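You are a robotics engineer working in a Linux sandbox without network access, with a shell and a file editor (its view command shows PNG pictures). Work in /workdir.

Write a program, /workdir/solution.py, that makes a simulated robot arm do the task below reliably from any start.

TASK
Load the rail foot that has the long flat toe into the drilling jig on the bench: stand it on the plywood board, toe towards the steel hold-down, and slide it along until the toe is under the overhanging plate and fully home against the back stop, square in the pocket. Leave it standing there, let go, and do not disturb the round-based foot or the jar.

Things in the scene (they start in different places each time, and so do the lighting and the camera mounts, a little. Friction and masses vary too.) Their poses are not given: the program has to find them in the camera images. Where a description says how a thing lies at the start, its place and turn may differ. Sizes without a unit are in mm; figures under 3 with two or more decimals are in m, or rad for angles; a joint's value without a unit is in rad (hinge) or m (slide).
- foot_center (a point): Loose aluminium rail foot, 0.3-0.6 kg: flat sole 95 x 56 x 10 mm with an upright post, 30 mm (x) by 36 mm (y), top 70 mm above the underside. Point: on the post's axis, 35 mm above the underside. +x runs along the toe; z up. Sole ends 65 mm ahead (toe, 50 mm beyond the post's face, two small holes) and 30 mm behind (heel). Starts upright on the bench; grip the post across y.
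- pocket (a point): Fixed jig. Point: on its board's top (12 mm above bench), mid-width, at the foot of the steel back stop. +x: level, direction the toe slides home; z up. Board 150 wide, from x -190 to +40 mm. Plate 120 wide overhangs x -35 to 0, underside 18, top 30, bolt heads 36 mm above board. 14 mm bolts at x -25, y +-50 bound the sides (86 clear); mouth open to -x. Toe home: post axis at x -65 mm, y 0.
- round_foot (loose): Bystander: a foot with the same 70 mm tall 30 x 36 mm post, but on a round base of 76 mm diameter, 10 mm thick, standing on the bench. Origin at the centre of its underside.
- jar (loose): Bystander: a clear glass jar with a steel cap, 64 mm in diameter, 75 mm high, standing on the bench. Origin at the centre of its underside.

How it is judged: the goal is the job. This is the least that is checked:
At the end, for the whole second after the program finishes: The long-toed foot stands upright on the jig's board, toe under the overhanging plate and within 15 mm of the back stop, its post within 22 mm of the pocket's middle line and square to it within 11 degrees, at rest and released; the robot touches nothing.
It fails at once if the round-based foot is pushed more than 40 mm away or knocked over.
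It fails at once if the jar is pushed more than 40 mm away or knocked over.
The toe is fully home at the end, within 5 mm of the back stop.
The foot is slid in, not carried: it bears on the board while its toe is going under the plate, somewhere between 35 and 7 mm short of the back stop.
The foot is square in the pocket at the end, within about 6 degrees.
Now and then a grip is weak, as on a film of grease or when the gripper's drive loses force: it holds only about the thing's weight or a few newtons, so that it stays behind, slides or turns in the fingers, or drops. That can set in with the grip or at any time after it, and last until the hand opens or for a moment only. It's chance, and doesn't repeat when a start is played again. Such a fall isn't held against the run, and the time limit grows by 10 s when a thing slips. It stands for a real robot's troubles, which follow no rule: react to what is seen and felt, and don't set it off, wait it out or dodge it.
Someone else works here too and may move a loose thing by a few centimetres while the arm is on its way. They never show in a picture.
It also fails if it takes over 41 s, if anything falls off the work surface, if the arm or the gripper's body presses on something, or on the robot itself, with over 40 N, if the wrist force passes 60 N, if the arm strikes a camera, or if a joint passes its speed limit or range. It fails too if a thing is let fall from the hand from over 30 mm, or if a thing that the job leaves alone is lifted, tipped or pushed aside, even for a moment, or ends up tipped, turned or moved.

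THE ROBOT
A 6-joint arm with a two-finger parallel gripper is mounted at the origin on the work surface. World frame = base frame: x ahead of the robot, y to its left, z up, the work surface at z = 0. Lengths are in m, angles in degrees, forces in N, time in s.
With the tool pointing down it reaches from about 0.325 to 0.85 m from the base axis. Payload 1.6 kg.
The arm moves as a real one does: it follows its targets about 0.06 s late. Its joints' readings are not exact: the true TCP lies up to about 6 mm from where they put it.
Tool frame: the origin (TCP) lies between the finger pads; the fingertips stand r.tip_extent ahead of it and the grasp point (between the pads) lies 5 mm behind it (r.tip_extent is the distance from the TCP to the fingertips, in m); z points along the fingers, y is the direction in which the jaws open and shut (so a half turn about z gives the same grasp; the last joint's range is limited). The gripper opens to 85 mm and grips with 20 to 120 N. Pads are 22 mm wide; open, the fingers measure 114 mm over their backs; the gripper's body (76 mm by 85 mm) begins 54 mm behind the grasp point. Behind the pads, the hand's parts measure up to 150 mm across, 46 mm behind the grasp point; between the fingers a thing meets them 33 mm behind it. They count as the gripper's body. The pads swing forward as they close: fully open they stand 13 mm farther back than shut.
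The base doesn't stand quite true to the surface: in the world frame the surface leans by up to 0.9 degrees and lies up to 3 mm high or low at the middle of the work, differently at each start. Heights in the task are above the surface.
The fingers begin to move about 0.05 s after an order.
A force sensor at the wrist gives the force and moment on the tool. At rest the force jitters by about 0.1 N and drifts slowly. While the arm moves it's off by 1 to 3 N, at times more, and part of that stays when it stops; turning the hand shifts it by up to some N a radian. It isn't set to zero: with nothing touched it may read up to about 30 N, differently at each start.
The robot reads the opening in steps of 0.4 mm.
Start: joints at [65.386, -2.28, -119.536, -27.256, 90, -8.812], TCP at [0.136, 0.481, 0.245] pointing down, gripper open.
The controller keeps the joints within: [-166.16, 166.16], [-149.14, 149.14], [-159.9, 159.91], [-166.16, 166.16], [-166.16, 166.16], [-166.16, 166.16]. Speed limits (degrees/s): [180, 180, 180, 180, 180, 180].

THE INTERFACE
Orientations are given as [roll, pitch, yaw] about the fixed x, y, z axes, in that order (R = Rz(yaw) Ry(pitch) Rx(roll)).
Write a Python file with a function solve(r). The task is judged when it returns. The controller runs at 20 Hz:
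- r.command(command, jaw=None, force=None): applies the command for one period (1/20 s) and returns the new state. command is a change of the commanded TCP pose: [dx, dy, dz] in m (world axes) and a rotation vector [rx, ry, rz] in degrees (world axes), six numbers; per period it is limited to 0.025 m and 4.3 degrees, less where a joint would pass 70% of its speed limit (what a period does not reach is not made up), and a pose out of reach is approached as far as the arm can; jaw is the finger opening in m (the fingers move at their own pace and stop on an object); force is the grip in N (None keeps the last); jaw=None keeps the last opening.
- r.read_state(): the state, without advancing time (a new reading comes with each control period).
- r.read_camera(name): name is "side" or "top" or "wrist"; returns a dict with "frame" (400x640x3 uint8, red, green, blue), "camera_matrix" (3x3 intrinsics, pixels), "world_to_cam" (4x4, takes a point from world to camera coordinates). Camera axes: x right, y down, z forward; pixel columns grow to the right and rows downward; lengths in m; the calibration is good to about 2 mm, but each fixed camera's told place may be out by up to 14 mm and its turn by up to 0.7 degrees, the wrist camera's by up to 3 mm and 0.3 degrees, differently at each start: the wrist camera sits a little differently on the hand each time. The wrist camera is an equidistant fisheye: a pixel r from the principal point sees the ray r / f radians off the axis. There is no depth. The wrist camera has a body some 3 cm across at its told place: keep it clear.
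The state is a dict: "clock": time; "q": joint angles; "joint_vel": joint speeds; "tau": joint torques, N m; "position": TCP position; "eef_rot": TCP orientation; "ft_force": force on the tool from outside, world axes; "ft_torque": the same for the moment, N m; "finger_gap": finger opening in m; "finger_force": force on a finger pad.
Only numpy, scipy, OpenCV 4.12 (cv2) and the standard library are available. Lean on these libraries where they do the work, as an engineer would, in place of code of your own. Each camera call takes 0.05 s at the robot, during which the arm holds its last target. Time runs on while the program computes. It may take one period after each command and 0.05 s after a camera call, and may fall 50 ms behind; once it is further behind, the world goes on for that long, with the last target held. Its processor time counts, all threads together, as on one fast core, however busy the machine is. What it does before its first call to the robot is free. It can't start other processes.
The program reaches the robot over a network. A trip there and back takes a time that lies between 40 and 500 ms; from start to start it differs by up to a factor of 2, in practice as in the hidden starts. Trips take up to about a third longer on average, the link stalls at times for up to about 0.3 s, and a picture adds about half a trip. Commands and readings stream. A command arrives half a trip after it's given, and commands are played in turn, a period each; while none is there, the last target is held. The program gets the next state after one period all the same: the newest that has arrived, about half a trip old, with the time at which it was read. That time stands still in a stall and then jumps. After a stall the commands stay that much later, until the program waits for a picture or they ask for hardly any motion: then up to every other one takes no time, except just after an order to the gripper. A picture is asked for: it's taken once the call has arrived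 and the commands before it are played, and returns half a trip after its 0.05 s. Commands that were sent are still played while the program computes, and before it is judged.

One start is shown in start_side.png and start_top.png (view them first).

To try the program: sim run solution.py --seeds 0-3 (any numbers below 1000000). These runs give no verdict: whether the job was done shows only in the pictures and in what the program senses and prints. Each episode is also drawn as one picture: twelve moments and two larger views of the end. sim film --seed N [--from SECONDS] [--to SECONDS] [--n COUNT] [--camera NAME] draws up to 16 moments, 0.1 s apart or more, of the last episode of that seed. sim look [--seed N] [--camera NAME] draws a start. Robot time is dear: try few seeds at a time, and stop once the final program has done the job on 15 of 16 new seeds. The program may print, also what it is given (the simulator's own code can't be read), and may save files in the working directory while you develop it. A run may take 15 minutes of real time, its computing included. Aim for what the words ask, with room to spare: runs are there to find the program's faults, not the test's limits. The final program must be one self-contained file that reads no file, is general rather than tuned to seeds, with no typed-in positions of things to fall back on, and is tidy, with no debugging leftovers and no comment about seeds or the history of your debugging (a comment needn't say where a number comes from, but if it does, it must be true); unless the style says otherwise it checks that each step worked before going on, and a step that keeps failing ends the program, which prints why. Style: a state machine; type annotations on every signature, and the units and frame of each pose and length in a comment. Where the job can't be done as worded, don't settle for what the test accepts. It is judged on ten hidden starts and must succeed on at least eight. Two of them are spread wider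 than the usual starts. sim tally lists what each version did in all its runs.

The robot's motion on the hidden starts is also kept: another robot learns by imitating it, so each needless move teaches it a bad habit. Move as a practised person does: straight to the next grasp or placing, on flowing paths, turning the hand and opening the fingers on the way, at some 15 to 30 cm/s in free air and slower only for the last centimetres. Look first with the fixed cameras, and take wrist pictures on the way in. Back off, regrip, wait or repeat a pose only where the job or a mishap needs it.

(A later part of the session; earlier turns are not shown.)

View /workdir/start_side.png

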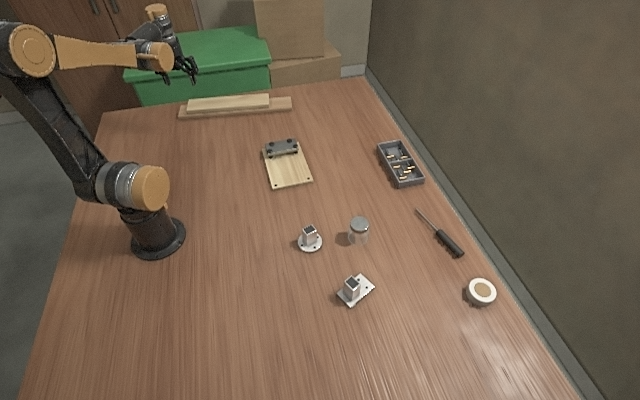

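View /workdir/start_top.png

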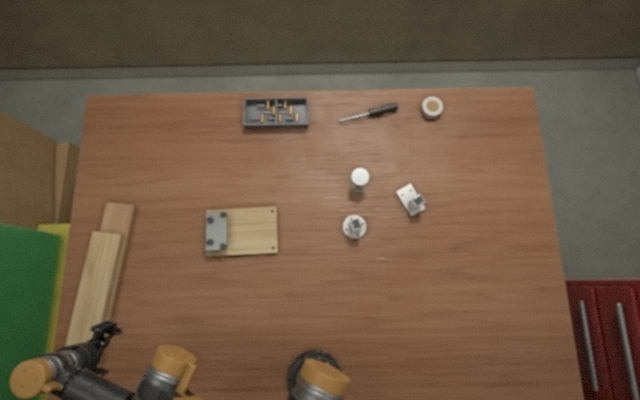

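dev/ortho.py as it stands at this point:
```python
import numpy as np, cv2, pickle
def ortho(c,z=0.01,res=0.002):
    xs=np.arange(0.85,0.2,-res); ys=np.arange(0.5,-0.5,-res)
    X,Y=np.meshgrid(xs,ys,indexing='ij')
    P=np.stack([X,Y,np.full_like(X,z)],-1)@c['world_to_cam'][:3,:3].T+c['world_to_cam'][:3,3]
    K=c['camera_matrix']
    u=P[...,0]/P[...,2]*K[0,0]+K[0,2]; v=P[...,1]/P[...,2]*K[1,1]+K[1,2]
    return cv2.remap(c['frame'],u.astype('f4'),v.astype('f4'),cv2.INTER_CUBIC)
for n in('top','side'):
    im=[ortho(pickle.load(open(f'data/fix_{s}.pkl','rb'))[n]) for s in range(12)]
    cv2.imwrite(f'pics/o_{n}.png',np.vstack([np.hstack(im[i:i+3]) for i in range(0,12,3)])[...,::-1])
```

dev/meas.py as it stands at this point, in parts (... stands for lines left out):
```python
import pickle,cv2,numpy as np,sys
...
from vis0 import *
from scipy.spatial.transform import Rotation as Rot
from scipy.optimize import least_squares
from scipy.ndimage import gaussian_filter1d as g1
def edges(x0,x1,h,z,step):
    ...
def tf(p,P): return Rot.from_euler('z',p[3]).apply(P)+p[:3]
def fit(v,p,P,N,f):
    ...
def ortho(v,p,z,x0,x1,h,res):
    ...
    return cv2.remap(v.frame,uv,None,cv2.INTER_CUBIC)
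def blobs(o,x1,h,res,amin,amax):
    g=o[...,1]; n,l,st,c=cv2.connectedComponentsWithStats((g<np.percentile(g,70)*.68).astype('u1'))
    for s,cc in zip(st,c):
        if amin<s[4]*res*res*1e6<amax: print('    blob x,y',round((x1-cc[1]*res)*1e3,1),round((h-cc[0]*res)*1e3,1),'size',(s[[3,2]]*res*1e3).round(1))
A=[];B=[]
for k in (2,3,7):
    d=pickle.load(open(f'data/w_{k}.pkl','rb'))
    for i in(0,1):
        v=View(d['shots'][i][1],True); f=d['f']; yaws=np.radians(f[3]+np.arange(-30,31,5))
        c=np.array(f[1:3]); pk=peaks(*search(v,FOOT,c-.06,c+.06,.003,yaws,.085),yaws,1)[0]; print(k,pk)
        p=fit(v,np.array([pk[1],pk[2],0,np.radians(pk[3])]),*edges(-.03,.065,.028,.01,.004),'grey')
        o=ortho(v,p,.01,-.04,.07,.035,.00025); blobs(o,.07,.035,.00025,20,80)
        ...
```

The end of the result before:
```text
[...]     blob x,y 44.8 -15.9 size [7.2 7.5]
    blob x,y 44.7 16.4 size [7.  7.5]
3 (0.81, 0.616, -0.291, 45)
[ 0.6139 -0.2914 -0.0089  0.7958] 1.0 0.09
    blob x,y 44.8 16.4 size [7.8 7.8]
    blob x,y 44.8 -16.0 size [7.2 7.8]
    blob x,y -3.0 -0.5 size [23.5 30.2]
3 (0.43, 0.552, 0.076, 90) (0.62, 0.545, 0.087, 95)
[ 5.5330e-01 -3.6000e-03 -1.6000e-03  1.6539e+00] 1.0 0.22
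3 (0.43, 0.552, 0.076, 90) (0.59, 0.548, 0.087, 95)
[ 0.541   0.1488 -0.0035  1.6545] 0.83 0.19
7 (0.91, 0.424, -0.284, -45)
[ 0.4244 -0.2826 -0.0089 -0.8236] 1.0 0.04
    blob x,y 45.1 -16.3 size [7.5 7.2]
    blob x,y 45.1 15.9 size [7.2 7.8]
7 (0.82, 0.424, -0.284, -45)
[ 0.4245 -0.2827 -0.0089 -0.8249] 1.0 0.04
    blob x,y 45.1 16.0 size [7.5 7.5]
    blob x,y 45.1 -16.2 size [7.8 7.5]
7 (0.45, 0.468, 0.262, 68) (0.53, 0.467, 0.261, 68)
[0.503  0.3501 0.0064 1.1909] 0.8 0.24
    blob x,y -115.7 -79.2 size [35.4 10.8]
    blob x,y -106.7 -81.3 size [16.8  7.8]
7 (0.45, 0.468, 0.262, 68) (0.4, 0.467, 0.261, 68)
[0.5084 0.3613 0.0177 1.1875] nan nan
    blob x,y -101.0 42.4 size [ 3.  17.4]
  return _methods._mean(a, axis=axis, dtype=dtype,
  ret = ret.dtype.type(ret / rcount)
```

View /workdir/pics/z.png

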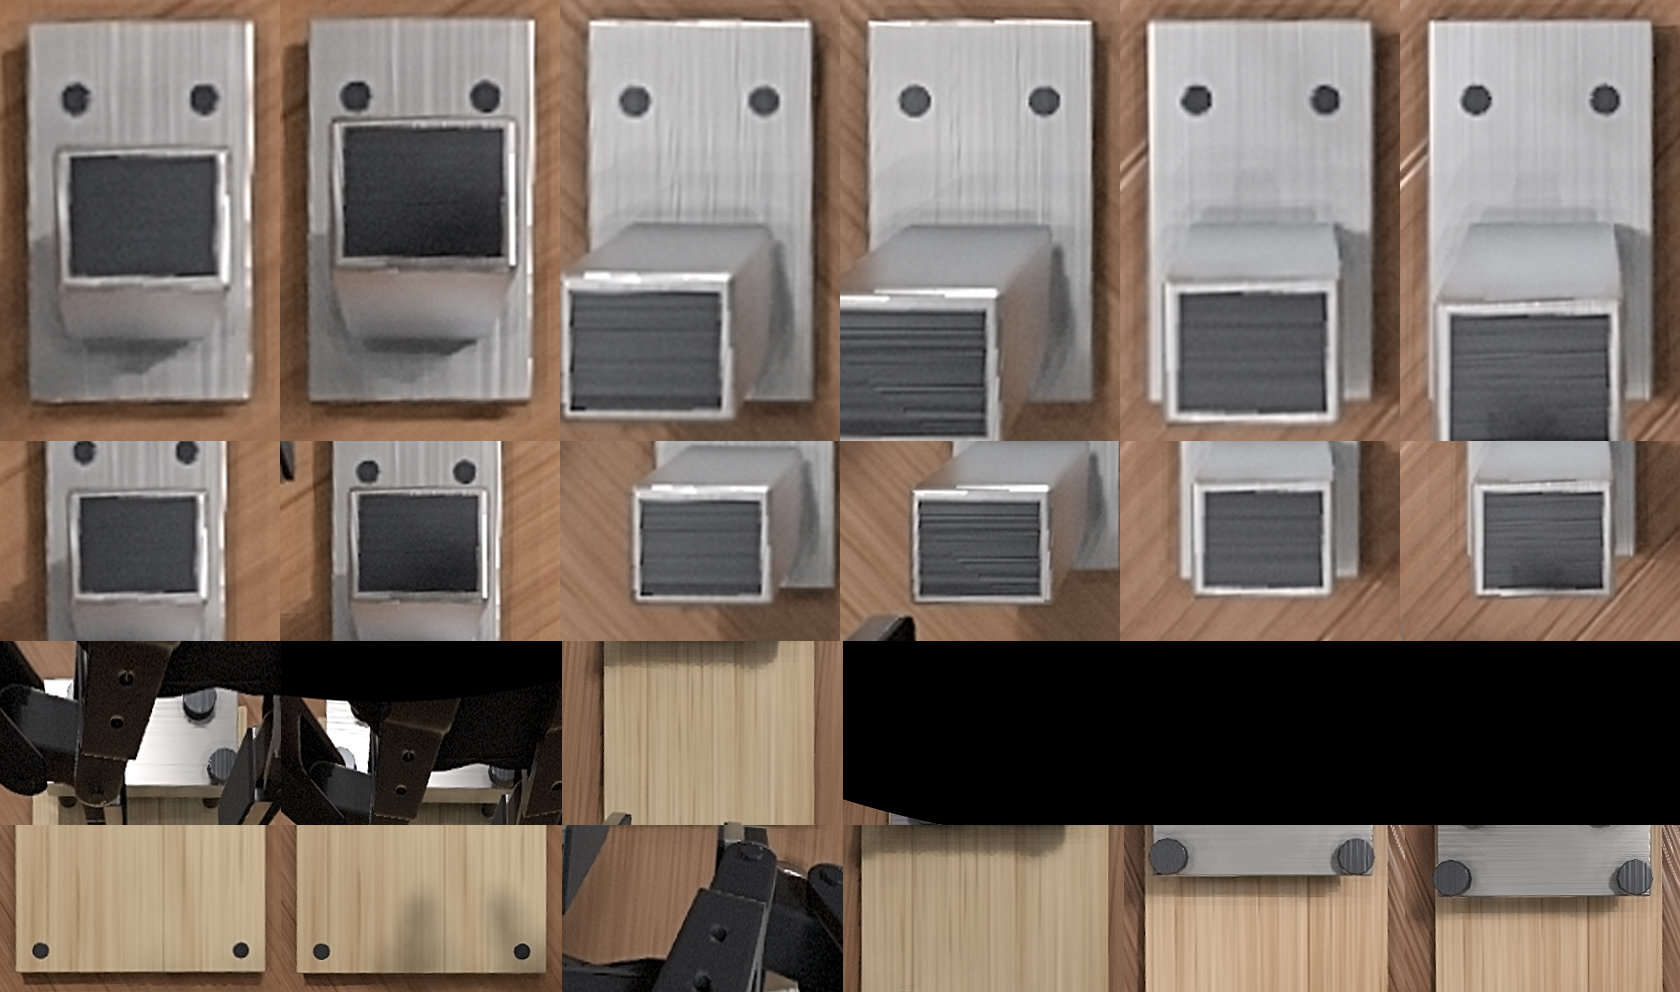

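```bash
cd /workdir; cat > solution.py <<'EOF'
"""Load the long-toed rail foot into the drilling jig.

Lengths are in m, angles in rad, forces in N and times in s, unless a comment says otherwise.

Frames (z is up in all of them)
  world  the robot's base frame.
  foot   origin on the underside, on the post's axis; +x along the toe.
  jig    origin at the pocket point, on the board's top; +x the way the toe slides home.
  hand   origin at the TCP; the tool frame turned half round about its x axis. The jaws move
         along y and the wrist camera sits on the +x side.

A Pose is [x, y, z, tilt about x, tilt about y, yaw], in the world frame unless said otherwise.
A Frame is the 4x4 transform of a Pose. A Path is one hand Pose per control period.
"""
from __future__ import annotations

from collections import Counter
from dataclasses import dataclass
from enum import Enum, auto
from typing import Any, Callable, Iterable, Iterator, Sequence

import cv2
import numpy as np
from scipy.ndimage import gaussian_filter1d
from scipy.optimize import least_squares
from scipy.spatial.transform import Rotation

Array = np.ndarray
Pose = np.ndarray
Frame = np.ndarray
Path = np.ndarray
Box = tuple[tuple[float, float, float], tuple[float, float, float]]  # low and high corner, m
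Solid = tuple[Frame, Box]  # a box and the world Frame that it is given in

# The robot.
PERIOD = 0.05  # s
REACH = (0.345, 0.84)  # m, usable distance of the TCP from the base axis
ARM_OFFSET = 0.076  # m, of the TCP to the left of the plane in which the arm bends
WRIST_RANGE = np.radians(163)  # usable range of the last joint, either way
SPEED = 0.28  # m/s, of the TCP in free air
ACCELERATION = 0.9  # m/s^2
TURN_RATE = np.radians(78)  # rad/s
JAW_OPEN = 0.062  # m, clears the post and keeps the fingers slim beside neighbours
JAW_SHUT = 0.020  # m, well under the post's width, so that losing the post shows
GRIP_FORCE = 80.0  # N

# The things.
POST_WIDTH = 0.036  # m, along foot y
TOE = 0.065  # m, foot x of the toe's end
POST: Box = ((-0.015, -0.018, 0.010), (0.015, 0.018, 0.070))  # m, foot frame
SOLE: Box = ((-0.030, -0.028, 0.0), (TOE, 0.028, 0.010))  # m, foot frame
PLATE: Box = ((-0.035, -0.060, 0.018), (0.030, 0.060, 0.030))  # m, jig frame
BOARD: Box = ((-0.190, -0.075, -0.012), (0.040, 0.075, 0.0))  # m, jig frame
BYSTANDER_RADIUS = 0.038  # m, of the larger one
BYSTANDER_HEIGHT = 0.075  # m, of the taller one

# The job.
GRIP_POINT = (0.003, 0.0, 0.042)  # m, foot frame: the TCP, nearly over the centre of mass
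LOOK_RISE = 0.075  # m, of the TCP above the grip point for a picture of the standing foot
CARRY_HEIGHTS = (0.065, 0.100)  # m, of the sole above the bench: over the jig, over bystanders
LANDING_X = -0.115  # m, jig x of the post at set-down: the toe is 15 mm short of the plate
HOME_X = -TOE  # m, jig x of the post when the toe is home
CREEP = 0.015  # m/s, when contact is near
SLIDE_SPEED = 0.07  # m/s
TOUCH_FORCE = 4.0  # N, tells that the sole is on the board
BEARING_FORCE = 6.0  # N, between sole and board while sliding
HOME_FORCE = 7.0  # N, on top of friction: tells that the toe is at the back stop
BUMP_FORCE = 18.0  # N, tells of a contact that nothing expected


# ---------------------------------------------------------------------------------- geometry

def pose_at(x: float = 0.0, y: float = 0.0, z: float = 0.0, yaw: float = 0.0) -> Pose:
    """A level Pose (m, rad)."""
    return np.array([x, y, z, 0.0, 0.0, yaw])


def frame(pose: Pose) -> Frame:
    """The transform of a Pose: yaw first, then the tilt as a rotation vector."""
    result = np.eye(4)
    tilt = cv2.Rodrigues(np.array([pose[3], pose[4], 0.0]))[0]
    result[:3, :3] = tilt @ cv2.Rodrigues(np.array([0.0, 0.0, pose[5]]))[0]
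    result[:3, 3] = pose[:3]
    return result


def wrap(angle: float) -> float:
    """The same angle within -pi..pi."""
    return (angle + np.pi) % (2 * np.pi) - np.pi


def pose_of(transform: Frame) -> Pose:
    """The inverse of frame()."""
    up = transform[:3, 2]
    tilt = np.array([-up[1], up[0], 0.0]) / np.sinc(np.arccos(min(up[2], 1.0)) / np.pi)
    level = cv2.Rodrigues(-tilt)[0] @ transform[:3, :3]
    return np.r_[transform[:3, 3], tilt[:2], np.arctan2(level[1, 0], level[0, 0])]


def compose(parent: Pose, child: Pose) -> Pose:
    """The world Pose of something whose Pose in the parent's frame is child."""
    return pose_of(frame(parent) @ frame(child))


def relative(parent: Pose, child: Pose) -> Pose:
    """The world Pose child in the parent's frame."""
    return pose_of(np.linalg.inv(frame(parent)) @ frame(child))


def apply(transform: Frame, points: Array) -> Array:
    """Points (..., 3; m) taken through a transform."""
    return points @ transform[:3, :3].T + transform[:3, 3]


def tilt_of(pose: Pose) -> float:
    """How far from level a Pose is, rad."""
    return float(np.hypot(pose[3], pose[4]))


def box_distance(box: Box, x: Array, y: Array) -> Array:
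    """Distance (m; negative inside) of points in a box's frame from its outline in plan."""
    (x0, y0, _), (x1, y1, _) = box
    dx, dy = np.maximum(x0 - x, x - x1), np.maximum(y0 - y, y - y1)
    return np.hypot(np.maximum(dx, 0), np.maximum(dy, 0)) + np.minimum(np.maximum(dx, dy), 0)


# ---------------------------------------------------------------------------------- pictures

class View:
    """One picture, its geometry and three cues that hardly depend on the lighting.

    grey: 0 on the bench, 1 on metal.  ply: 0 on the bench, up to 1 on plywood.
    dark: minus the logarithm of the brightness.
    """

    def __init__(self, shot: dict[str, Array], fisheye: bool, solids: Sequence[Solid] = ()) -> None:
        self.intrinsics = shot["camera_matrix"]
        self.world_to_cam = shot["world_to_cam"]
        self.eye = np.linalg.inv(self.world_to_cam)[:3, 3]  # m, world
        self.fisheye = fisheye
        self.solids = list(solids)  # known to stand in the way
        self.rgb = shot["frame"].astype(np.float32)
        r, g, b = cv2.split(cv2.log(cv2.GaussianBlur(self.rgb, (0, 0), 0.8) + 4))
        red, green = r - g, g - b
        bench_red, bench_green = self.bench_colour(red, green)
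        self.cues = {"grey": np.clip(1 - (red + green) / (bench_red + bench_green), 0, 1),
                     "ply": np.clip(2 * (green / bench_green - red / bench_red), 0, 1),
                     "dark": -g}

    @staticmethod
    def bench_colour(red: Array, green: Array) -> tuple[float, float]:
        """The bench's colour ratios: it is the reddest large thing across the picture's middle."""
        rows = slice(len(red) // 4, 3 * len(red) // 4)
        red, green = (cv2.resize(c[rows], (80, 25), interpolation=cv2.INTER_AREA) for c in (red, green))
        bench = red >= np.percentile(red, 60)
        return float(np.median(red[bench])), float(np.median(green[bench]))

    def project(self, points: Array) -> Array:
        """The pixels (..., 2) of points (..., 3; m, world)."""
        cam = apply(self.world_to_cam, points)
        off_axis = np.hypot(cam[..., 0], cam[..., 1]) + 1e-9
        scale = np.arctan2(off_axis, cam[..., 2]) / off_axis if self.fisheye else 1 / cam[..., 2]
        return cam[..., :2] * scale[..., None] * np.diag(self.intrinsics)[:2] + self.intrinsics[:2, 2]

    def sees(self, points: Array, pixels: Array, solids: Sequence[Solid] = ()) -> Array:
        """Which points (m, world) are inside the picture and behind no solid."""
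        height, width = self.rgb.shape[:2]
        seen = ((pixels > 2) & (pixels < (width - 3, height - 3))).all(-1)
        for transform, box in [*self.solids, *solids]:
            to_box = np.linalg.inv(transform)
            eye = apply(to_box, self.eye)
            rays = apply(to_box, points) - eye + 1e-12
            low, high = (box[0] - eye) / rays, (box[1] - eye) / rays
            enter, leave = np.minimum(low, high).max(-1), np.maximum(low, high).min(-1)
            seen &= ~((enter < leave) & (enter < 0.985) & (leave > 0))
        return seen


def sample(image: Array, pixels: Array) -> Array:
    """An image's values at a grid of pixels (rows, columns, 2)."""
    return cv2.remap(image, pixels.astype(np.float32), None, cv2.INTER_LINEAR,
                     borderMode=cv2.BORDER_REPLICATE)


def hand_solids(hand: Pose, gap: float) -> list[Solid]:
    """Boxes (m, hand frame) around what the wrist camera sees of the fingers and the palm."""
    inner = gap / 2 - 0.001
    boxes = [((-0.018, -0.080, 0.020), (0.022, 0.080, 0.090)),
             ((-0.013, inner, -0.017), (0.014, inner + 0.018, 0.030)),
             ((-0.013, -inner - 0.018, -0.017), (0.014, -inner, 0.030))]
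    return [(frame(hand), box) for box in boxes]


# ---------------------------------------------------------------------------------- coarse search

@dataclass(frozen=True)
class Patch:
    """A level face of a thing, in which a cue is higher than just around it."""
    cue: str
    height: float  # m, above what the thing stands on
    distance: Callable[[Array, Array], Array]  # m, from its outline; x, y in the thing's frame
    rim: float  # m, width of the bands that are compared either side of the outline
    weight: float


class Template:
    """Correlation kernels of a thing's patches, for a number of yaws."""

    def __init__(self, patches: Sequence[Patch], radius: float, cell: float, turns: int) -> None:
        self.patches = patches
        self.cell = cell  # m
        self.margin = int(radius / cell) + 1  # cells
        self.yaws = np.arange(turns) * 2 * np.pi / turns
        x, y = (np.mgrid[-self.margin:self.margin + 1, -self.margin:self.margin + 1]) * cell
        self.kernels = [[self.kernel(patch, x * np.cos(a) + y * np.sin(a), y * np.cos(a) - x * np.sin(a))
                         for a in self.yaws] for patch in patches]

    def kernel(self, patch: Patch, x: Array, y: Array) -> Array:
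        """Mean of the inner band minus mean of the outer band; x, y (m) in the thing's frame."""
        distance = patch.distance(x, y)
        core, face, halo = (np.clip(0.5 - (distance - d) / self.cell, 0, 1)
                            for d in (-patch.rim, 0, patch.rim))
        inner, outer = face - core, halo - face
        return (patch.weight * (inner / inner.sum() - outer / outer.sum())).astype(np.float32)

    def scores(self, view: View, centre: Array, half: Array, turns: Array) -> tuple[Array, Array]:
        """Scores (turns, rows, columns) around centre, and their places (rows, columns, 2; m, world)."""
        nx, ny = (half / self.cell).astype(int) + self.margin
        grid = np.moveaxis(np.mgrid[-nx:nx + 1, -ny:ny + 1], 0, -1) * self.cell + centre[:2]
        total = np.float32(0)
        for patch, kernels in zip(self.patches, self.kernels):
            points = np.dstack([grid, np.full(grid.shape[:2], centre[2] + patch.height)])
            pixels = view.project(points)
            plan = sample(view.cues[patch.cue], pixels)
            plan[~view.sees(points, pixels)] = np.median(plan)
            total = total + np.array([cv2.matchTemplate(plan, kernels[k], cv2.TM_CCORR) for k in turns])
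        return total, grid[self.margin:-self.margin, self.margin:-self.margin]


def disc(radius: float) -> Callable[[Array, Array], Array]:
    """The distance function of a disc of this radius (m) about the origin."""
    return lambda x, y: np.hypot(x, y) - radius


def rectangle(box: Box) -> Callable[[Array, Array], Array]:
    """The distance function of a box's outline in plan."""
    return lambda x, y: box_distance(box, x, y)


CAP: Box = ((-0.012, -0.015, 0.070), (0.012, 0.015, 0.070))  # m, foot frame: the post's dark top
FOOT_TEMPLATE = Template([Patch("grey", 0.010, rectangle(SOLE), 0.012, 1.0),
                          Patch("dark", 0.070, rectangle(CAP), 0.006, 0.5)], 0.085, 0.004, 48)
ROUND_TEMPLATE = Template([Patch("grey", 0.010, disc(0.038), 0.012, 1.0),
                           Patch("dark", 0.070, disc(0.014), 0.006, 0.5)], 0.055, 0.004, 1)
JAR_TEMPLATE = Template([Patch("grey", 0.075, disc(0.031), 0.012, 1.0)], 0.050, 0.004, 1)
JIG_TEMPLATE = Template([Patch("ply", 0.012, rectangle(BOARD), 0.015, 1.0),
                         Patch("grey", 0.042, rectangle(PLATE), 0.012, 0.5)], 0.225, 0.006, 60)


def survey_for(template: Template, views: Sequence[View], taken: Sequence[Array]) -> tuple[Pose, float]:
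    """The best place in reach on which the fixed cameras agree, and its mean score.

    taken: points (m, world) at which other things stand.
    """
    centre, half = np.array([0.54, 0.0, 0.0]), np.array([0.28, 0.56])  # m, world: the reach ahead
    slack = int(0.02 / template.cell)  # cells, by which a camera's calibration may be out
    window = np.ones((2 * slack + 1,) * 2, np.uint8)
    maps = []
    for view in views:
        scores, places = template.scores(view, centre, half, np.arange(len(template.yaws)))
        radius = np.linalg.norm(places, axis=-1)
        barred = (radius < REACH[0] - 0.04) | (radius > REACH[1] - 0.02)
        for point in taken:
            barred |= np.linalg.norm(places - point[:2], axis=-1) < 0.07
        scores[:, barred] = 0
        maps.append(scores)
    agreed = sum(np.array([cv2.dilate(layer, window) for layer in scores]) for scores in maps)
    turn, row, column = np.unravel_index(agreed.argmax(), agreed.shape)
    near = np.s_[max(row - slack, 0):row + slack + 1, max(column - slack, 0):column + slack + 1]
    peaks = np.array([max(scores[turn][near].max(), 1e-6) for scores in maps])
    spots = [places[near].reshape(-1, 2)[scores[turn][near].argmax()] for scores in maps]
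    x, y = np.average(spots, axis=0, weights=peaks ** 2)
    return pose_at(x, y, 0.0, wrap(template.yaws[turn])), float(peaks.mean())


def candidates(template: Template, view: View, guess: Pose, shift: float, turn: float) -> list[Pose]:
    """The two best distinct level Poses within shift (m) and turn (rad) of a guess on the bench."""
    turns = np.flatnonzero(np.abs(wrap(template.yaws - guess[5])) <= turn)
    scores, places = template.scores(view, guess[:3], np.array([shift, shift]), turns)
    found = []
    for _ in range(2):
        k, row, column = np.unravel_index(scores.argmax(), scores.shape)
        yaw = template.yaws[turns[k]]
        found.append(pose_at(*places[row, column], guess[2], yaw))
        alike = np.abs(wrap(template.yaws[turns] - yaw)) < np.radians(40)
        scores[alike[:, None, None] & (np.linalg.norm(places - places[row, column], axis=-1) < 0.015)] = -1
    return found


# ---------------------------------------------------------------------------------- fine fit

@dataclass(frozen=True)
class Outline:
    """Points on the edges of a thing, and the parts of it that can hide them."""
    points: Array  # (n, 3) m, the thing's frame
    normals: Array  # (n, 3) level, pointing out of the face in which the cue is high
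    cues: Array  # (n,) the cue of each point
    parts: tuple[Box, ...]


def box_edges(box: Box, step: float) -> Array:
    """Rows of point (m) and outward normal, step (m) apart, round the top of a box."""
    (x0, y0, _), (x1, y1, z) = box
    xs, ys = (np.linspace(a, b, int((b - a) / step) + 2)[1:-1] for a, b in ((x0, x1), (y0, y1)))
    return np.array([(x, y, z, 0, n, 0) for x in xs for y, n in ((y0, -1), (y1, 1))]
                    + [(x, y, z, n, 0, 0) for y in ys for x, n in ((x0, -1), (x1, 1))])


def ring_pair(x: float, y: float, z: float, radius: float, count: int) -> Array:
    """Rows of point (m) and outward normal round the two level circles at (x, +-y, z)."""
    angles = np.arange(count) * 2 * np.pi / count
    return np.array([(x + radius * c, side + radius * s, z, c, s, 0)
                     for side in (-y, y) for c, s in zip(np.cos(angles), np.sin(angles))])


def outline(edges: dict[str, Array], parts: tuple[Box, ...]) -> Outline:
    """An Outline from the edge rows of each cue."""
    rows = np.vstack(list(edges.values()))
    return Outline(rows[:, :3], rows[:, 3:], np.repeat(list(edges), [len(e) for e in edges.values()]), parts)


FOOT_OUTLINE = outline({"grey": box_edges(SOLE, 0.004),
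                        "dark": np.vstack([box_edges(CAP, 0.003),
                                           ring_pair(0.045, 0.016, 0.010, 0.0039, 8)])},  # holes
                       (POST,))
LIP = np.array([(PLATE[0][0], y, PLATE[1][2], -1, 0, 0) for y in np.linspace(-0.036, 0.036, 19)])
JIG_OUTLINE = outline({"ply": box_edges(BOARD, 0.007),
                       "grey": LIP,
                       "dark": np.vstack([ring_pair(-0.025, 0.050, 0.036, 0.011, 12),  # bolt heads
                                          ring_pair(-0.175, 0.060, 0.0, 0.005, 8)])},  # screws
                      (PLATE,))


@dataclass(frozen=True)
class Fit:
    pose: Pose
    quality: float  # share of the visible edge points that lie on an edge in the picture


def find_edges(view: View, shape: Outline, pose: Pose, span: float) -> tuple[Array, Array, Array, Array]:
    """Look span pixels either way across each edge of the shape at pose.

    Returns for each point the edge's pixel, the normal in the picture, whether the point is
    visible and whether an edge was found.
    """
    placed = frame(pose)
    points = apply(placed, shape.points)
    pixels = view.project(points)
    along = view.project(apply(placed, shape.points + 1e-3 * np.cross((0, 0, 1), shape.normals))) - pixels
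    normals = along[:, ::-1] * (-1, 1) / np.linalg.norm(along, axis=1, keepdims=True)
    offsets = np.arange(-span - 3, span + 3.01, 0.5)  # pixels
    lines = pixels[:, None] + normals[:, None] * offsets[:, None]
    fall = np.zeros(lines.shape[:2])
    for cue in np.unique(shape.cues):
        mine = shape.cues == cue
        blur = 1.2 if cue == "dark" else 2.5  # samples; colour is less sharp than brightness
        fall[mine] = -gaussian_filter1d(sample(view.cues[cue], lines[mine]), blur, axis=1, order=1)
    sharp = np.linalg.norm(gaussian_filter1d(sample(view.rgb, lines), 1.2, axis=1, order=1), axis=2)
    strength = np.maximum(fall, 0) * sharp * (np.abs(offsets) <= span + 0.5)
    rows, best = np.arange(len(lines)), strength[:, 1:-1].argmax(1) + 1
    before, peak, after = (strength[rows, best + k] for k in (-1, 0, 1))
    offset = offsets[best] + 0.25 * (after - before) / (2 * peak - before - after + 1e-9)
    visible = view.sees(points, pixels, [(placed, box) for box in shape.parts])
    return pixels + normals * offset[:, None], normals, visible, visible & (fall[rows, best] > 0.012)


def fit(view: View, shape: Outline, start: Pose, tilt_spread: float,
        spans: Sequence[float] = (14, 7, 3, 2)) -> Fit:
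    """Lay the shape's edges on the picture's, from a start whose tilt is good to tilt_spread (rad)."""
    spread = np.array([0.01, 0.01, 0.01, tilt_spread, tilt_spread, 0.1])  # m, rad
    pose = start
    for span in spans:
        targets, normals, visible, found = find_edges(view, shape, pose, span)
        if found.sum() < 20:
            return Fit(start, 0.0)
        scale = max(span / 5, 0.5)  # pixels, beyond which a point counts as an outlier

        def misses(trial: Pose) -> Array:
            return ((view.project(apply(frame(trial), shape.points)) - targets) * normals).sum(1)

        def residuals(trial: Pose) -> Array:
            miss = misses(trial)[found] / scale
            return np.r_[np.sign(miss) * np.sqrt(np.log1p(miss ** 2)), (trial - start) / spread]

        pose = least_squares(residuals, pose, x_scale=spread, ftol=1e-2, max_nfev=8).x
    hit = found & (np.abs(misses(pose)) < 1.2)
    groups = [visible & (shape.cues == cue) for cue in np.unique(shape.cues)]
    return Fit(pose, min(float(hit[group].mean()) for group in groups if group.sum() >= 6))


GOOD_FIT = 0.7  # quality at which to look no further
FAIR_FIT = 0.5  # quality below which a fit is not believed
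LEVEL = np.radians(0.15)  # tilt spread that holds a fit level
LOOSE = np.radians(10)  # tilt spread that lets it lean


def best_fit(view: View, shape: Outline, starts: Iterable[tuple[Pose, float]]) -> Pose | None:
    """The first good fit from pairs of start and tilt spread, else the best fair one."""
    best = Fit(pose_at(), 0.0)
    for start, tilt_spread in starts:
        best = max(best, fit(view, shape, start, tilt_spread), key=lambda f: f.quality)
        if best.quality >= GOOD_FIT:
            break
    return best.pose if best.quality >= FAIR_FIT else None


def settle_tilt(view: View, foot: Pose | None) -> Pose | None:
    """A fitted foot with its tilt measured, or made level if that is within the noise."""
    if foot is None:
        return None
    leaning = fit(view, FOOT_OUTLINE, foot, LOOSE, (4, 2)).pose
    if tilt_of(leaning) > np.radians(3):
        return leaning
    return pose_at(*leaning[:3], leaning[5])


def find_standing_foot(view: View, guess: Pose) -> Pose | None:
    """The foot near a guess, in a wrist picture; after a fall it may lean on the board's edge."""
    def starts() -> Iterator[tuple[Pose, float]]:
        yield candidates(FOOT_TEMPLATE, view, guess, 0.06, np.radians(25))[0], LEVEL
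        yield guess, LOOSE
        spots = candidates(FOOT_TEMPLATE, view, guess, 0.11, np.pi)
        for spot in spots:
            yield spot, LOOSE
        for roll, pitch in ((0, 0.15), (0, -0.15), (0.22, 0), (-0.22, 0)):  # rad, foot frame
            for spot in spots:
                yield compose(spot, np.array([0, 0, 0.005, roll, pitch, 0])), LOOSE

    return settle_tilt(view, best_fit(view, FOOT_OUTLINE, starts()))


def find_held_foot(view: View, guess: Pose) -> Pose | None:
    """The foot in the hand, where it may have sunk and swung about the line between the pads."""
    def starts() -> Iterator[tuple[Pose, float]]:
        pivot = np.array([*GRIP_POINT, 0, 0, 0])  # m, foot frame
        for sunk in (0.0, 0.012, 0.024):  # m
            for pitch in (0.0, 0.15, -0.15, 0.3):  # rad
                swung = compose(pivot + [0, 0, 0, 0, pitch, 0], -pivot - [0, 0, sunk, 0, 0, 0])
                yield compose(guess, swung), LOOSE

    return settle_tilt(view, best_fit(view, FOOT_OUTLINE, starts()))


def find_jig(view: View, guess: Pose) -> Pose | None:
    """The jig near a guess, in a wrist picture."""
    def starts() -> Iterator[tuple[Pose, float]]:
        thickness = pose_at(z=-BOARD[0][2])
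        yield candidates(JIG_TEMPLATE, view, guess - thickness, 0.04, np.radians(10))[0] + thickness, LEVEL
        for shift in (0.0, 0.012, -0.012, 0.024, -0.024):  # m, jig x
            yield compose(guess, pose_at(x=shift)), LEVEL

    jig = best_fit(view, JIG_OUTLINE, starts())
    return None if jig is None else pose_at(*jig[:3], jig[5])


# ---------------------------------------------------------------------------------- paths

def leg(change: Array, speed: float = SPEED, bulge: float = 0.0) -> Array:
    """Steps (n, 6), one per period, that ease through a change of Pose.

    speed: m/s at most. bulge: m, by which the middle of the way is bent to the left.
    """
    level = np.linalg.norm(change[:2])
    length = np.hypot(np.linalg.norm(change[:3]), 4 * bulge * 0.75)
    angle = np.linalg.norm(change[3:])
    ramp = min(max(np.sqrt(length / ACCELERATION), np.sqrt(angle / 5), PERIOD), 0.35)  # s
    count = int(np.ceil((max(length / speed, angle / TURN_RATE, ramp) + ramp) / PERIOD))
    t = (np.arange(count) + 0.5) * PERIOD
    pace = np.sin(np.pi / 2 * np.minimum(np.minimum(t, t[::-1]) / ramp, 1)) ** 2
    done = np.r_[0, np.cumsum(pace) / pace.sum()][:, None]
    left = pose_at(-change[1], change[0]) / max(level, 1e-6)
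    return np.diff(done * change + 4 * bulge * done * (1 - done) * left, axis=0)


def periods_to(steps: Array, height: float) -> int:
    """How many of the steps it takes to rise or sink by height (m)."""
    return int(np.searchsorted(np.abs(np.cumsum(steps[:, 2])), height))


def blend(start: Pose, *legs: tuple[int, Array]) -> Path:
    """The Path of overlapping legs, each given with the period in which it begins."""
    first = min(begin for begin, _ in legs)
    steps = np.zeros((max(begin + len(part) for begin, part in legs) - first, 6))
    for begin, part in legs:
        steps[begin - first:begin - first + len(part)] += part
    return start + np.cumsum(steps, axis=0)


def level_part(change: Array) -> Array:
    """A change of Pose without its change of height."""
    return change * [1, 1, 0, 1, 1, 1]


def out_of_reach(path: Path) -> float:
    """How much farther (m) the Path strays out of reach than its ends do."""
    radius = np.linalg.norm(path[:, :2], axis=1)
    excess = np.maximum(np.maximum(REACH[0] - radius, radius - REACH[1]), 0)
    return float(excess.max() - excess[[0, -1]].max())


def length_of(path: Path) -> float:
    """The way (m) that the TCP goes."""
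    return float(np.linalg.norm(np.diff(path[:, :3], axis=0), axis=1).sum())


def travel_path(start: Pose, goal: Pose) -> Path:
    """The empty hand's way above everything, bent round the base where need be."""
    paths = [blend(start, (0, leg(goal - start, bulge=bulge))) for bulge in np.linspace(-0.16, 0.16, 17)]
    return min(paths, key=lambda path: length_of(path) + 100 * out_of_reach(path))


def descent_path(start: Pose, goal: Pose, free_fall: float, speed: float) -> Path:
    """Line up over the goal within the first free_fall (m) of the way down, then go straight."""
    across, down = leg(level_part(goal - start)), leg(pose_at(z=goal[2] - start[2]), speed)
    return blend(start, (0, across), (max(len(across) - 1 - periods_to(down, free_fall), 0), down))


def carry_path(start: Pose, goal: Pose, grip: Pose, bystanders: Sequence[Array]) -> Path:
    """The loaded hand's way: low where it is clear, and beside a bystander rather than over it.

    grip: the foot's Pose in the hand frame. bystanders: their centres (m, world).
    """
    swept: Box = ((SOLE[0][0], -0.040, 0.0), (TOE, 0.040, 0.0))  # m, foot frame: sole and fingers
    options = []
    for height, straight_up in zip(CARRY_HEIGHTS, (0.030, 0.060)):  # m
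        top = max(height - grip[2], goal[2])  # m, world z of the TCP
        up, down = leg(pose_at(z=top - start[2])), leg(pose_at(z=goal[2] - top))
        begin = periods_to(up, straight_up)
        for bulge in np.linspace(-0.09, 0.09, 7):
            across = leg(level_part(goal - start), bulge=bulge)
            sink = max(begin + len(across) - len(down) + 1, len(up))
            path = blend(start, (0, up), (begin, across), (sink, down))
            yaw, clear = path[:, 5] + grip[5], np.ones(len(path))  # clear: m, in plan
            for centre in bystanders:
                dx, dy = (centre[:2] - path[:, :2]).T
                distance = box_distance(swept, dx * np.cos(yaw) + dy * np.sin(yaw),
                                        dy * np.cos(yaw) - dx * np.sin(yaw))
                clear = np.minimum(clear, distance - BYSTANDER_RADIUS)
            low = path[:, 2] + grip[2] < BYSTANDER_HEIGHT + 0.012
            safe = np.minimum(0.045, clear[[0, -1]])  # m; the two ends are known to be clear
            needed = np.where(np.arange(len(path)) < len(path) / 2, *safe) - 0.003
            shortfall = np.maximum(needed - clear, 0)[low].max(initial=0)
            overflight = max(0.010 - clear.min(), 0)
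            options.append((length_of(path) + 100 * (shortfall + out_of_reach(path)) + 2 * overflight, path))
    return min(options, key=lambda option: option[0])[1]


def wrist_angle(hand: Pose) -> float:
    """The last joint's angle (rad) for a hand that points down; it follows the unwrapped yaw."""
    base = np.arctan2(hand[1], hand[0]) - np.arcsin(ARM_OFFSET / np.hypot(hand[0], hand[1]))
    return float(base - hand[5])


def hand_for(foot: Pose, grip: Pose) -> Pose:
    """The hand's Pose that puts the foot there, with the yaw that the last joint comes nearest to.

    grip: the foot's Pose in the hand frame.
    """
    hand = pose_of(frame(foot) @ np.linalg.inv(frame(grip)))
    hand[5] += wrist_angle(hand) - wrap(wrist_angle(hand))
    return hand


def within_wrist_range(hand: Pose) -> Pose:
    """The hand's Pose, with its yaw cut back to the last joint's range."""
    angle = wrist_angle(hand)
    return hand + pose_at(yaw=angle - np.clip(angle, -WRIST_RANGE, WRIST_RANGE))


# ---------------------------------------------------------------------------------- the arm

class Arm:
    """Sends Poses to the robot as steps and keeps its latest reading."""

    def __init__(self, robot: Any) -> None:
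        self.robot = robot
        self.state = robot.read_state()
        self.target = self.measured(np.radians(self.state["q"][0] - self.state["q"][5]))
        self.jaw: float | None = None  # m, the opening ordered

    def measured(self, near_yaw: float) -> Pose:
        """The hand's Pose by the joint readings, with its yaw unwrapped to lie near near_yaw."""
        hand = np.eye(4)
        hand[:3, :3] = Rotation.from_euler("xyz", self.state["eef_rot"], degrees=True).as_matrix() * (1, -1, -1)
        hand[:3, 3] = self.state["position"]
        pose = pose_of(hand)
        pose[5] = near_yaw + wrap(pose[5] - near_yaw)
        return pose

    @property
    def force(self) -> Array:
        """On the hand from outside (N, world axes); only its changes mean anything."""
        return np.asarray(self.state["ft_force"])

    @property
    def gap(self) -> float:
        """Between the pads, m."""
        return float(self.state["finger_gap"])

    @property
    def holding(self) -> bool:
        """Whether the pads are as far apart as the post is wide."""
        return abs(self.gap - POST_WIDTH) < 0.004

    def step(self, pose: Pose) -> None:
        """Command the hand to pose for one period."""
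        turn = Rotation.from_matrix(frame(pose)[:3, :3] @ frame(self.target)[:3, :3].T)
        command = np.r_[pose[:3] - self.target[:3], turn.as_rotvec(degrees=True)]
        self.state = self.robot.command(command, jaw=self.jaw, force=GRIP_FORCE)
        self.target = pose.copy()

    def follow(self, path: Path, abort: Callable[[], bool] = lambda: False) -> bool:
        """Play a Path; False if abort() cut it short."""
        for pose in path:
            self.step(pose)
            if abort():
                return False
        return True

    def wait(self, until: Callable[[], bool], limit: float) -> bool:
        """Hold still until a condition is met; False if limit (s) ran out first."""
        return until() or not self.follow(np.tile(self.target, (int(limit / PERIOD), 1)), until)

    def look(self) -> View:
        """Take a wrist picture with the arm at rest, and plan on from where it really stands."""
        shot = self.robot.read_camera("wrist")
        self.state = self.robot.read_state()
        self.target = self.measured(self.target[5])
        return View(shot, True, hand_solids(self.target, self.gap))


# ---------------------------------------------------------------------------------- the job

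class State(Enum):
    SURVEY = auto()
    APPROACH = auto()
    AIM = auto()
    GRASP = auto()
    CARRY = auto()
    SIGHT = auto()
    SET_DOWN = auto()
    SLIDE = auto()
    RELEASE = auto()
    INSPECT = auto()
    STAND_BACK = auto()
    DONE = auto()


class GiveUp(Exception):
    """The job cannot be finished; the message says why."""


class Job:
    """The state machine: each method does one State and returns the next."""

    MAX_SETBACKS = 4  # of one kind

    def __init__(self, robot: Any) -> None:
        self.arm = Arm(robot)
        self.rest = self.arm.target.copy()  # hand Pose that leaves the fixed cameras a free view
        self.foot = pose_at()  # world, as last seen or expected
        self.jig = pose_at()  # world
        self.jig_sighted = False  # whether the wrist camera has measured the jig
        self.bystanders: list[Array] = []  # their centres, m, world
        self.grip = pose_at()  # the foot's Pose in the hand frame
        self.free_force = np.zeros(3)  # N, world axes: the reading before the foot is pressed down
        self.setbacks: Counter[str] = Counter()

    def run(self) -> None:
        """Go through the states until the job is done."""
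        state = State.SURVEY
        while state is not State.DONE:
            state = getattr(self, state.name.lower())()

    def setback(self, what: str, then: State) -> State:
        """Report a step that did not work and go on with then, unless it keeps happening."""
        print(f"{self.arm.state['clock']:.1f} s: {what}")
        self.setbacks[what] += 1
        if self.setbacks[what] >= self.MAX_SETBACKS:
            raise GiveUp(f"{what}, {self.setbacks[what]} times")
        return then

    def hand_in_jig(self, x: float, z: float = 0.0) -> Pose:
        """The hand's Pose that holds the foot square on the middle line at x, z (m, jig frame)."""
        return hand_for(compose(self.jig, pose_at(x=x, z=z)), self.grip)

    def choose_grip(self) -> Pose:
        """Of the two grips across the post, the one in the wrist's range that needs less turning."""
        def cost(grip: Pose) -> float:
            pick = hand_for(self.foot, grip)
            place = hand_for(compose(self.jig, pose_at(x=LANDING_X)), grip)
            beyond = [max(abs(wrist_angle(hand)) - WRIST_RANGE + np.radians(8), 0) for hand in (pick, place)]
            return (abs(place[5] - pick[5]) + 0.4 * abs(pick[5] - self.arm.target[5])
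                    + 200 * beyond[0] + 50 * beyond[1])

        return min((relative(pose_at(*GRIP_POINT, yaw), pose_at()) for yaw in (0.0, np.pi)), key=cost)

    def stands_in_lane(self) -> bool:
        """Whether the foot stands on the board and can be slid home without being lifted."""
        foot = relative(self.jig, self.foot)
        return (self.jig_sighted and tilt_of(foot) < np.radians(3) and abs(foot[2]) < 0.006
                and -0.170 < foot[0] < HOME_X + 0.005 and abs(foot[1]) < 0.045
                and abs(foot[5]) < np.radians(45))

    def survey(self) -> State:
        """Find everything with the two fixed cameras."""
        views = [View(self.arm.robot.read_camera(name), False) for name in ("top", "side")]
        jig, jig_score = survey_for(JIG_TEMPLATE, views, [])
        jig[2] = -BOARD[0][2]
        taken = [jig]
        scores = [jig_score / 0.15]
        for template, least in ((FOOT_TEMPLATE, 0.25), (ROUND_TEMPLATE, 0.2), (JAR_TEMPLATE, 0.15)):
            pose, score = survey_for(template, views, taken)
            taken.append(pose)
            scores.append(score / least)
        for name, score in zip(("jig", "long-toed foot", "round foot", "jar"), scores):
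            if score < 1:
                return self.setback(f"the fixed cameras do not show the {name}", State.SURVEY)
        self.foot, self.bystanders = taken[1], taken[2:]
        if not self.jig_sighted:
            self.jig = jig
        return State.APPROACH

    def approach(self) -> State:
        """Fly to just above the foot, turning the hand and setting the fingers on the way."""
        self.grip = self.choose_grip()
        hand = hand_for(self.foot, self.grip)
        above = compose(hand, pose_at(x=-0.010, z=LOOK_RISE))
        above[5] = hand[5]
        self.arm.jaw = JAW_OPEN
        self.arm.follow(travel_path(self.arm.target, within_wrist_range(above)))
        return State.AIM

    def aim(self) -> State:
        """Measure the foot from close by, as late as possible: it may have been moved."""
        view = self.arm.look()
        view.solids.append((frame(self.jig), PLATE))
        foot = find_standing_foot(view, self.foot)
        if foot is None:
            return self.setback("the wrist camera shows no upright foot", State.STAND_BACK)
        self.foot = foot
        hand = hand_for(foot, self.grip)
        if abs(wrist_angle(hand)) > WRIST_RANGE or abs(hand[5] - self.arm.target[5]) > np.pi / 2:
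            return self.setback("the foot has turned away from the grip", State.APPROACH)
        return State.GRASP

    def grasp(self) -> State:
        """Go down round the post and close on it."""
        arm = self.arm
        path = descent_path(arm.target, hand_for(self.foot, self.grip), 0.025, 0.18)
        before = arm.force
        if not arm.follow(path[:-1], lambda: arm.force[2] - before[2] > BUMP_FORCE):
            return self.setback("the fingers met something on the way down", State.RELEASE)
        arm.jaw = JAW_SHUT
        arm.step(path[-1])
        self.free_force = arm.force
        arm.wait(lambda: arm.state["finger_force"] > GRIP_FORCE / 3 or arm.gap < POST_WIDTH - 0.005, 0.9)
        if not arm.holding:
            return self.setback("the fingers missed the post", State.RELEASE)
        return State.SLIDE if self.stands_in_lane() else State.CARRY

    def carry(self) -> State:
        """Take the foot to above the board."""
        arm = self.arm
        goal = within_wrist_range(self.hand_in_jig(LANDING_X - 0.005, CARRY_HEIGHTS[0] + BOARD[0][2]))
        if arm.follow(carry_path(arm.target, goal, self.grip, self.bystanders), lambda: not arm.holding):
            return State.SIGHT
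        return self.lost()

    def lost(self) -> State:
        """Expect the foot below where the fingers closed on nothing."""
        foot = compose(self.arm.measured(self.arm.target[5]), self.grip)
        over_board = box_distance(BOARD, *relative(self.jig, foot)[:2]) < 0
        self.foot = pose_at(foot[0], foot[1], self.jig[2] + (0 if over_board else BOARD[0][2]), foot[5])
        return self.setback("the foot slipped out of the fingers", State.RELEASE)

    def sight(self) -> State:
        """Measure the jig and the foot in the hand in one picture, so that its errors cancel."""
        arm = self.arm
        view = arm.look()
        if not arm.holding:
            return self.lost()
        foot = find_held_foot(view, compose(arm.target, self.grip))
        if foot is None:
            return self.setback("the foot cannot be made out in the hand", State.SIGHT)
        self.grip = relative(arm.target, foot)
        view.solids += [(frame(foot), SOLE), (frame(foot), POST)]
        jig = find_jig(view, self.jig)
        if jig is None:
            arm.follow(blend(arm.target, (0, leg(pose_at(z=0.025)))))
            return self.setback("the wrist camera does not show the jig", State.SIGHT)
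        self.jig, self.jig_sighted = jig, True
        self.free_force = arm.force
        return State.SET_DOWN

    def set_down(self) -> State:
        """Lower the foot, short of the plate, until the board is felt."""
        arm = self.arm
        landing = self.hand_in_jig(LANDING_X)
        goal = within_wrist_range(landing)
        path = descent_path(arm.target, goal + pose_at(z=0.004), 0.030, 0.15)
        creep = np.tile(pose_at(z=-CREEP * PERIOD), (int(0.010 / CREEP / PERIOD), 1))
        path = blend(arm.target, (0, np.diff(path, axis=0, prepend=[arm.target])), (len(path) - 2, creep))

        def touched() -> bool:
            near = arm.target[2] < goal[2] + 0.003
            return arm.force[2] - self.free_force[2] > (TOUCH_FORCE if near else 2 * TOUCH_FORCE)

        felt = not arm.follow(path, lambda: touched() or not arm.holding) or arm.wait(touched, 0.3)
        if not arm.holding:
            return self.lost()
        self.foot = compose(arm.target, self.grip)
        if not felt:
            return self.setback("the board was not felt", State.RELEASE)
        if abs(landing[5] - goal[5]) > np.radians(1):
            return self.setback("the wrist cannot square the foot with this grip", State.RELEASE)
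        return State.SLIDE

    def slide(self) -> State:
        """Push the foot along the board, pressing it lightly down, until the back stop is felt."""
        arm = self.arm
        ahead = frame(self.jig)[:3, 0]  # world
        start = relative(self.jig, compose(arm.target, self.grip))
        lined_up = within_wrist_range(self.hand_in_jig(start[0]))
        if abs(start[1]) > 0.003 or abs(start[5]) > np.radians(1):
            arm.follow(blend(arm.target, (0, leg(level_part(lined_up - arm.target), SLIDE_SPEED))))
        origin = arm.target.copy()
        way = HOME_X - start[0]  # m, expected to the back stop
        gone, sunk, speed = 0.0, 0.0, 0.0  # m along, m down, m/s
        drag: list[float] = []  # N, against the push
        while gone < way + 0.008 and arm.holding:
            force = arm.force - self.free_force
            drag.append(-force @ ahead)
            friction = np.clip(np.median(drag[:-3] or [0.0]), 0, BEARING_FORCE)
            if drag[-1] > (friction + HOME_FORCE if gone > way - 0.005 else BUMP_FORCE):
                break
            speed = min(speed + 0.025, SLIDE_SPEED, max(CREEP, 4 * (way - 0.002 - gone)))
            gone += speed * PERIOD
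            sunk = np.clip(sunk + 2e-5 * (BEARING_FORCE - force[2]), -0.004, 0.003)
            arm.step(origin + pose_at(*(gone * ahead[:2]), -sunk))
        self.foot = compose(self.jig, pose_at(x=min(start[0] + gone, HOME_X)))
        return State.RELEASE

    def release(self) -> State:
        """Open the fingers and draw them up off the post."""
        arm = self.arm
        arm.jaw = JAW_OPEN
        arm.step(arm.target)
        if not arm.wait(lambda: arm.gap > POST_WIDTH + 0.005, 1.5):
            return self.setback("the fingers do not open", State.RELEASE)
        top = self.foot[2] + GRIP_POINT[2] + LOOK_RISE  # m, world z of the TCP
        arm.follow(blend(arm.target, (0, leg(pose_at(z=max(top - arm.target[2], 0.0))))))
        return State.INSPECT

    def inspect(self) -> State:
        """See where the foot stands now: finish if it is home, else take it again."""
        view = self.arm.look()
        view.solids.append((frame(self.jig), PLATE))
        foot = find_standing_foot(view, self.foot)
        if foot is None:
            return self.setback("the wrist camera shows no upright foot", State.STAND_BACK)
        self.foot = foot
        placed = relative(self.jig, foot)
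        short = HOME_X - placed[0]  # m, from the toe to the back stop
        if self.stands_in_lane() and short < 0.0025 and abs(placed[1]) < 0.012 and abs(placed[5]) < np.radians(3):
            print(f"The foot is home: {1000 * short:.1f} mm short of the stop, {1000 * placed[1]:.1f} mm "
                  f"off the middle line, {np.degrees(placed[5]):.1f} degrees off square.")
            return State.DONE
        self.grip = self.choose_grip()
        return self.setback("the foot is not home", State.GRASP)

    def stand_back(self) -> State:
        """Get the arm out of the fixed cameras' way."""
        self.arm.follow(travel_path(self.arm.target, self.rest))
        return State.SURVEY


def solve(r: Any) -> None:
    """Do the job, or print why it could not be done."""
    cv2.setNumThreads(1)
    try:
        Job(r).run()
    except GiveUp as reason:
        print(f"Gave up: {reason}.")
EOF
cat > dev/off0.py <<'EOF'
import sys,pickle,time; sys.path.insert(0,'.')
import numpy as np, cv2, solution as S
cv2.setNumThreads(1); np.set_printoptions(suppress=True,precision=4,linewidth=200)
for s in range(12):
    d=pickle.load(open(f'data/fix_{s}.pkl','rb')); t=time.time()
    views=[S.View(d[n],False) for n in('top','side')]; taken=[];o=[]
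    for T in (S.JIG_TEMPLATE,S.FOOT_TEMPLATE,S.ROUND_TEMPLATE,S.JAR_TEMPLATE):
        p,sc=S.survey_for(T,views,taken); taken.append(p); o.append(f'{sc:.2f} ({p[0]:.3f} {p[1]:.3f} {np.degrees(p[5]):.0f})')
    print(s,*o,round(time.time()-t,2))
f0=S.fit
def fit(*a):
    t=time.time(); f=f0(*a); print('     fit',f.pose,round(f.quality,2),round(time.time()-t,3)); return f
S.fit=fit
for k in (2,3,7):
    d=pickle.load(open(f'data/w_{k}.pkl','rb'))
    for i,(tag,sh,st) in enumerate(d['shots']):
        A=S.Arm.__new__(S.Arm); A.state=st; h=A.measured(0); t=time.time()
        v=S.View(sh,True,S.hand_solids(h,st['finger_gap']))
        g=d['f'] if i<2 else d['j']; g=S.pose_at(g[1],g[2],0 if i<2 else .012,np.radians(g[3]))
        print(k,tag,(S.find_standing_foot if i<2 else S.find_jig)(v,g),round(time.time()-t,3))
EOF
python3 dev/off0.py
```

```text
0 0.46 (0.630 0.148 54) 0.58 (0.544 -0.106 165) 0.63 (0.442 -0.200 0) 0.44 (0.577 -0.376 0) 0.41
1 0.54 (0.549 0.256 120) 0.59 (0.443 -0.023 -105) 0.61 (0.501 -0.285 0) 0.43 (0.582 -0.177 0) 0.37
2 0.43 (0.516 0.296 60) 0.48 (0.562 -0.363 60) 0.33 (0.646 -0.064 0) 0.54 (0.443 -0.127 0) 0.36
3 0.48 (0.550 0.074 96) 0.58 (0.634 -0.320 45) 0.42 (0.612 -0.174 0) 0.44 (0.414 -0.156 0) 0.36
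4 0.52 (0.621 0.207 60) 0.54 (0.558 -0.106 -75) 0.58 (0.530 -0.315 0) 0.40 (0.662 -0.182 0) 0.36
5 0.41 (0.672 0.201 72) 0.62 (0.564 -0.034 -112) 0.56 (0.408 -0.191 0) 0.45 (0.546 -0.324 0) 0.37
6 0.30 (0.628 0.219 78) 0.65 (0.540 -0.251 60) 0.67 (0.573 -0.366 0) 0.41 (0.487 -0.137 0) 0.36
7 0.41 (0.463 0.261 66) 0.65 (0.428 -0.284 -45) 0.51 (0.665 -0.159 0) 0.45 (0.438 -0.176 0) 0.36
8 0.48 (0.378 0.176 108) 0.60 (0.506 -0.198 -8) 0.65 (0.518 -0.352 0) 0.47 (0.368 -0.236 0) 0.36
9 0.52 (0.571 0.299 108) 0.49 (0.508 -0.011 -45) 0.56 (0.593 -0.160 0) 0.47 (0.545 -0.344 0) 0.36
10 0.40 (0.633 0.150 60) 0.58 (0.684 -0.160 -75) 0.59 (0.512 -0.338 0) 0.43 (0.454 -0.186 0) 0.35
11 0.40 (0.555 0.144 54) 0.54 (0.551 -0.332 -8) 0.56 (0.460 -0.186 0) 0.40 (0.613 -0.198 0) 0.36
     fit [ 0.6523 -0.0815 -0.0084  0.007   0.0035  2.572 ] 0.98 0.012
     fit [ 0.6522 -0.0813 -0.0087  0.0123  0.0046  2.5726] 1.0 0.004
2 f17 [ 0.6522 -0.0813 -0.0087  0.      0.      2.5726] 0.03
     fit [ 0.6525 -0.0815 -0.0084  0.0055  0.0018  2.5711] 1.0 0.011
     fit [ 0.6524 -0.0814 -0.0079  0.0109  0.0056  2.572 ] 0.97 0.005
2 f11 [ 0.6524 -0.0814 -0.0079  0.      0.      2.572 ] 0.031
     fit [ 0.5029  0.2939  0.0083  0.0006 -0.0004  1.0143] 0.85 0.013
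2 j13 [0.5029 0.2939 0.0083 0.     0.     1.0143] 0.024
     fit [0.5031 0.2942 0.0081 0.0004 0.     1.016 ] 0.88 0.013
2 j08 [0.5031 0.2942 0.0081 0.     0.     1.016 ] 0.024
     fit [ 0.6139 -0.2916 -0.0073  0.006  -0.0041  0.7949] 1.0 0.01
     fit [ 0.614  -0.2911 -0.0091  0.0177 -0.0175  0.7922] 1.0 0.005
3 f17 [ 0.614  -0.2911 -0.0091  0.      0.      0.7922] 0.028
     fit [ 0.6141 -0.2917 -0.0067  0.0062 -0.0046  0.7939] 0.9 0.01
     fit [ 0.6142 -0.2913 -0.0086  0.0168 -0.0213  0.7917] 1.0 0.004
3 f11 [ 0.6142 -0.2913 -0.0086  0.      0.      0.7917] 0.027
     fit [ 0.5461  0.0853  0.0096 -0.0009  0.0002  1.6537] 0.25 0.011
     fit [ 0.5461  0.0853  0.0096 -0.001   0.0002  1.6535] 0.25 0.013
     fit [ 0.5461  0.0853  0.0097 -0.0009  0.0002  1.6535] 0.25 0.012
     fit [ 0.5475  0.0663  0.0102  0.0002 -0.001   1.6535] 0.0 0.012
     fit [ 0.5449  0.0991  0.0099 -0.0007 -0.0009  1.653 ] 0.0 0.013
     fit [ 0.5476  0.0662  0.0102  0.0002 -0.001   1.6534] 0.0 0.013
3 j13 None 0.086
     fit [ 0.5478  0.0668  0.0087  0.0009 -0.      1.654 ] 0.0 0.014
     fit [ 0.5462  0.0854  0.0084  0.0009 -0.001   1.6553] 0.38 0.015
     fit [ 0.5462  0.0855  0.0084  0.0009 -0.001   1.6553] 0.42 0.012
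     fit [0.5479 0.067  0.0086 0.0007 0.0003 1.6538] 0.0 0.013
     fit [0.545  0.1013 0.0086 0.0003 0.0005 1.6538] 0.0 0.012
     fit [ 0.5486  0.0589  0.0083 -0.0005 -0.0002  1.6527] 0.0 0.013
3 j08 None 0.092
     fit [ 0.4244 -0.2826 -0.0098  0.0058 -0.0026  5.4606] 1.0 0.011
     fit [ 0.4244 -0.2825 -0.0094  0.012  -0.0036  5.4588] 1.0 0.004
7 f17 [ 0.4244 -0.2825 -0.0094  0.      0.      5.4588] 0.027
     fit [ 0.4245 -0.2827 -0.0095  0.0064 -0.0041  5.4592] 1.0 0.011
     fit [ 0.4246 -0.2826 -0.0091  0.0115 -0.005   5.4577] 1.0 0.004
7 f11 [ 0.4246 -0.2826 -0.0091  0.      0.      5.4577] 0.028
     fit [ 0.4677  0.261   0.0132 -0.0015  0.0018  1.1903] 0.21 0.012
     fit [ 0.4677  0.261   0.013  -0.001   0.0017  1.1906] 0.21 0.01
     fit [ 0.4675  0.2611  0.0139 -0.001   0.0008  1.1907] 0.17 0.014
     fit [ 0.4678  0.2609  0.0126 -0.001   0.0015  1.1907] 0.21 0.011
     fit [ 0.4776  0.2863  0.0143 -0.0005  0.002   1.1899] 0.0 0.01
     fit [ 0.46    0.243   0.0145 -0.0011 -0.0005  1.1913] 0.0 0.011
7 j13 None 0.083
     fit [ 0.4605  0.2436  0.0137 -0.0011  0.0009  1.1896] 0.0 0.012
     fit [ 0.4677  0.2615  0.0133 -0.0012  0.0017  1.1906] 0.33 0.011
     fit [ 0.4724  0.274   0.0139 -0.0013  0.001   1.1915] 0.0 0.011
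     fit [ 0.4642  0.2529  0.0139 -0.0017  0.0019  1.1888] 0.0 0.01
     fit [ 0.4775  0.2864  0.0139 -0.0011  0.0015  1.1908] 0.0 0.011
     fit [ 0.4601  0.2427  0.0137 -0.0001  0.0013  1.1909] 0.0 0.011
7 j08 None 0.079
```

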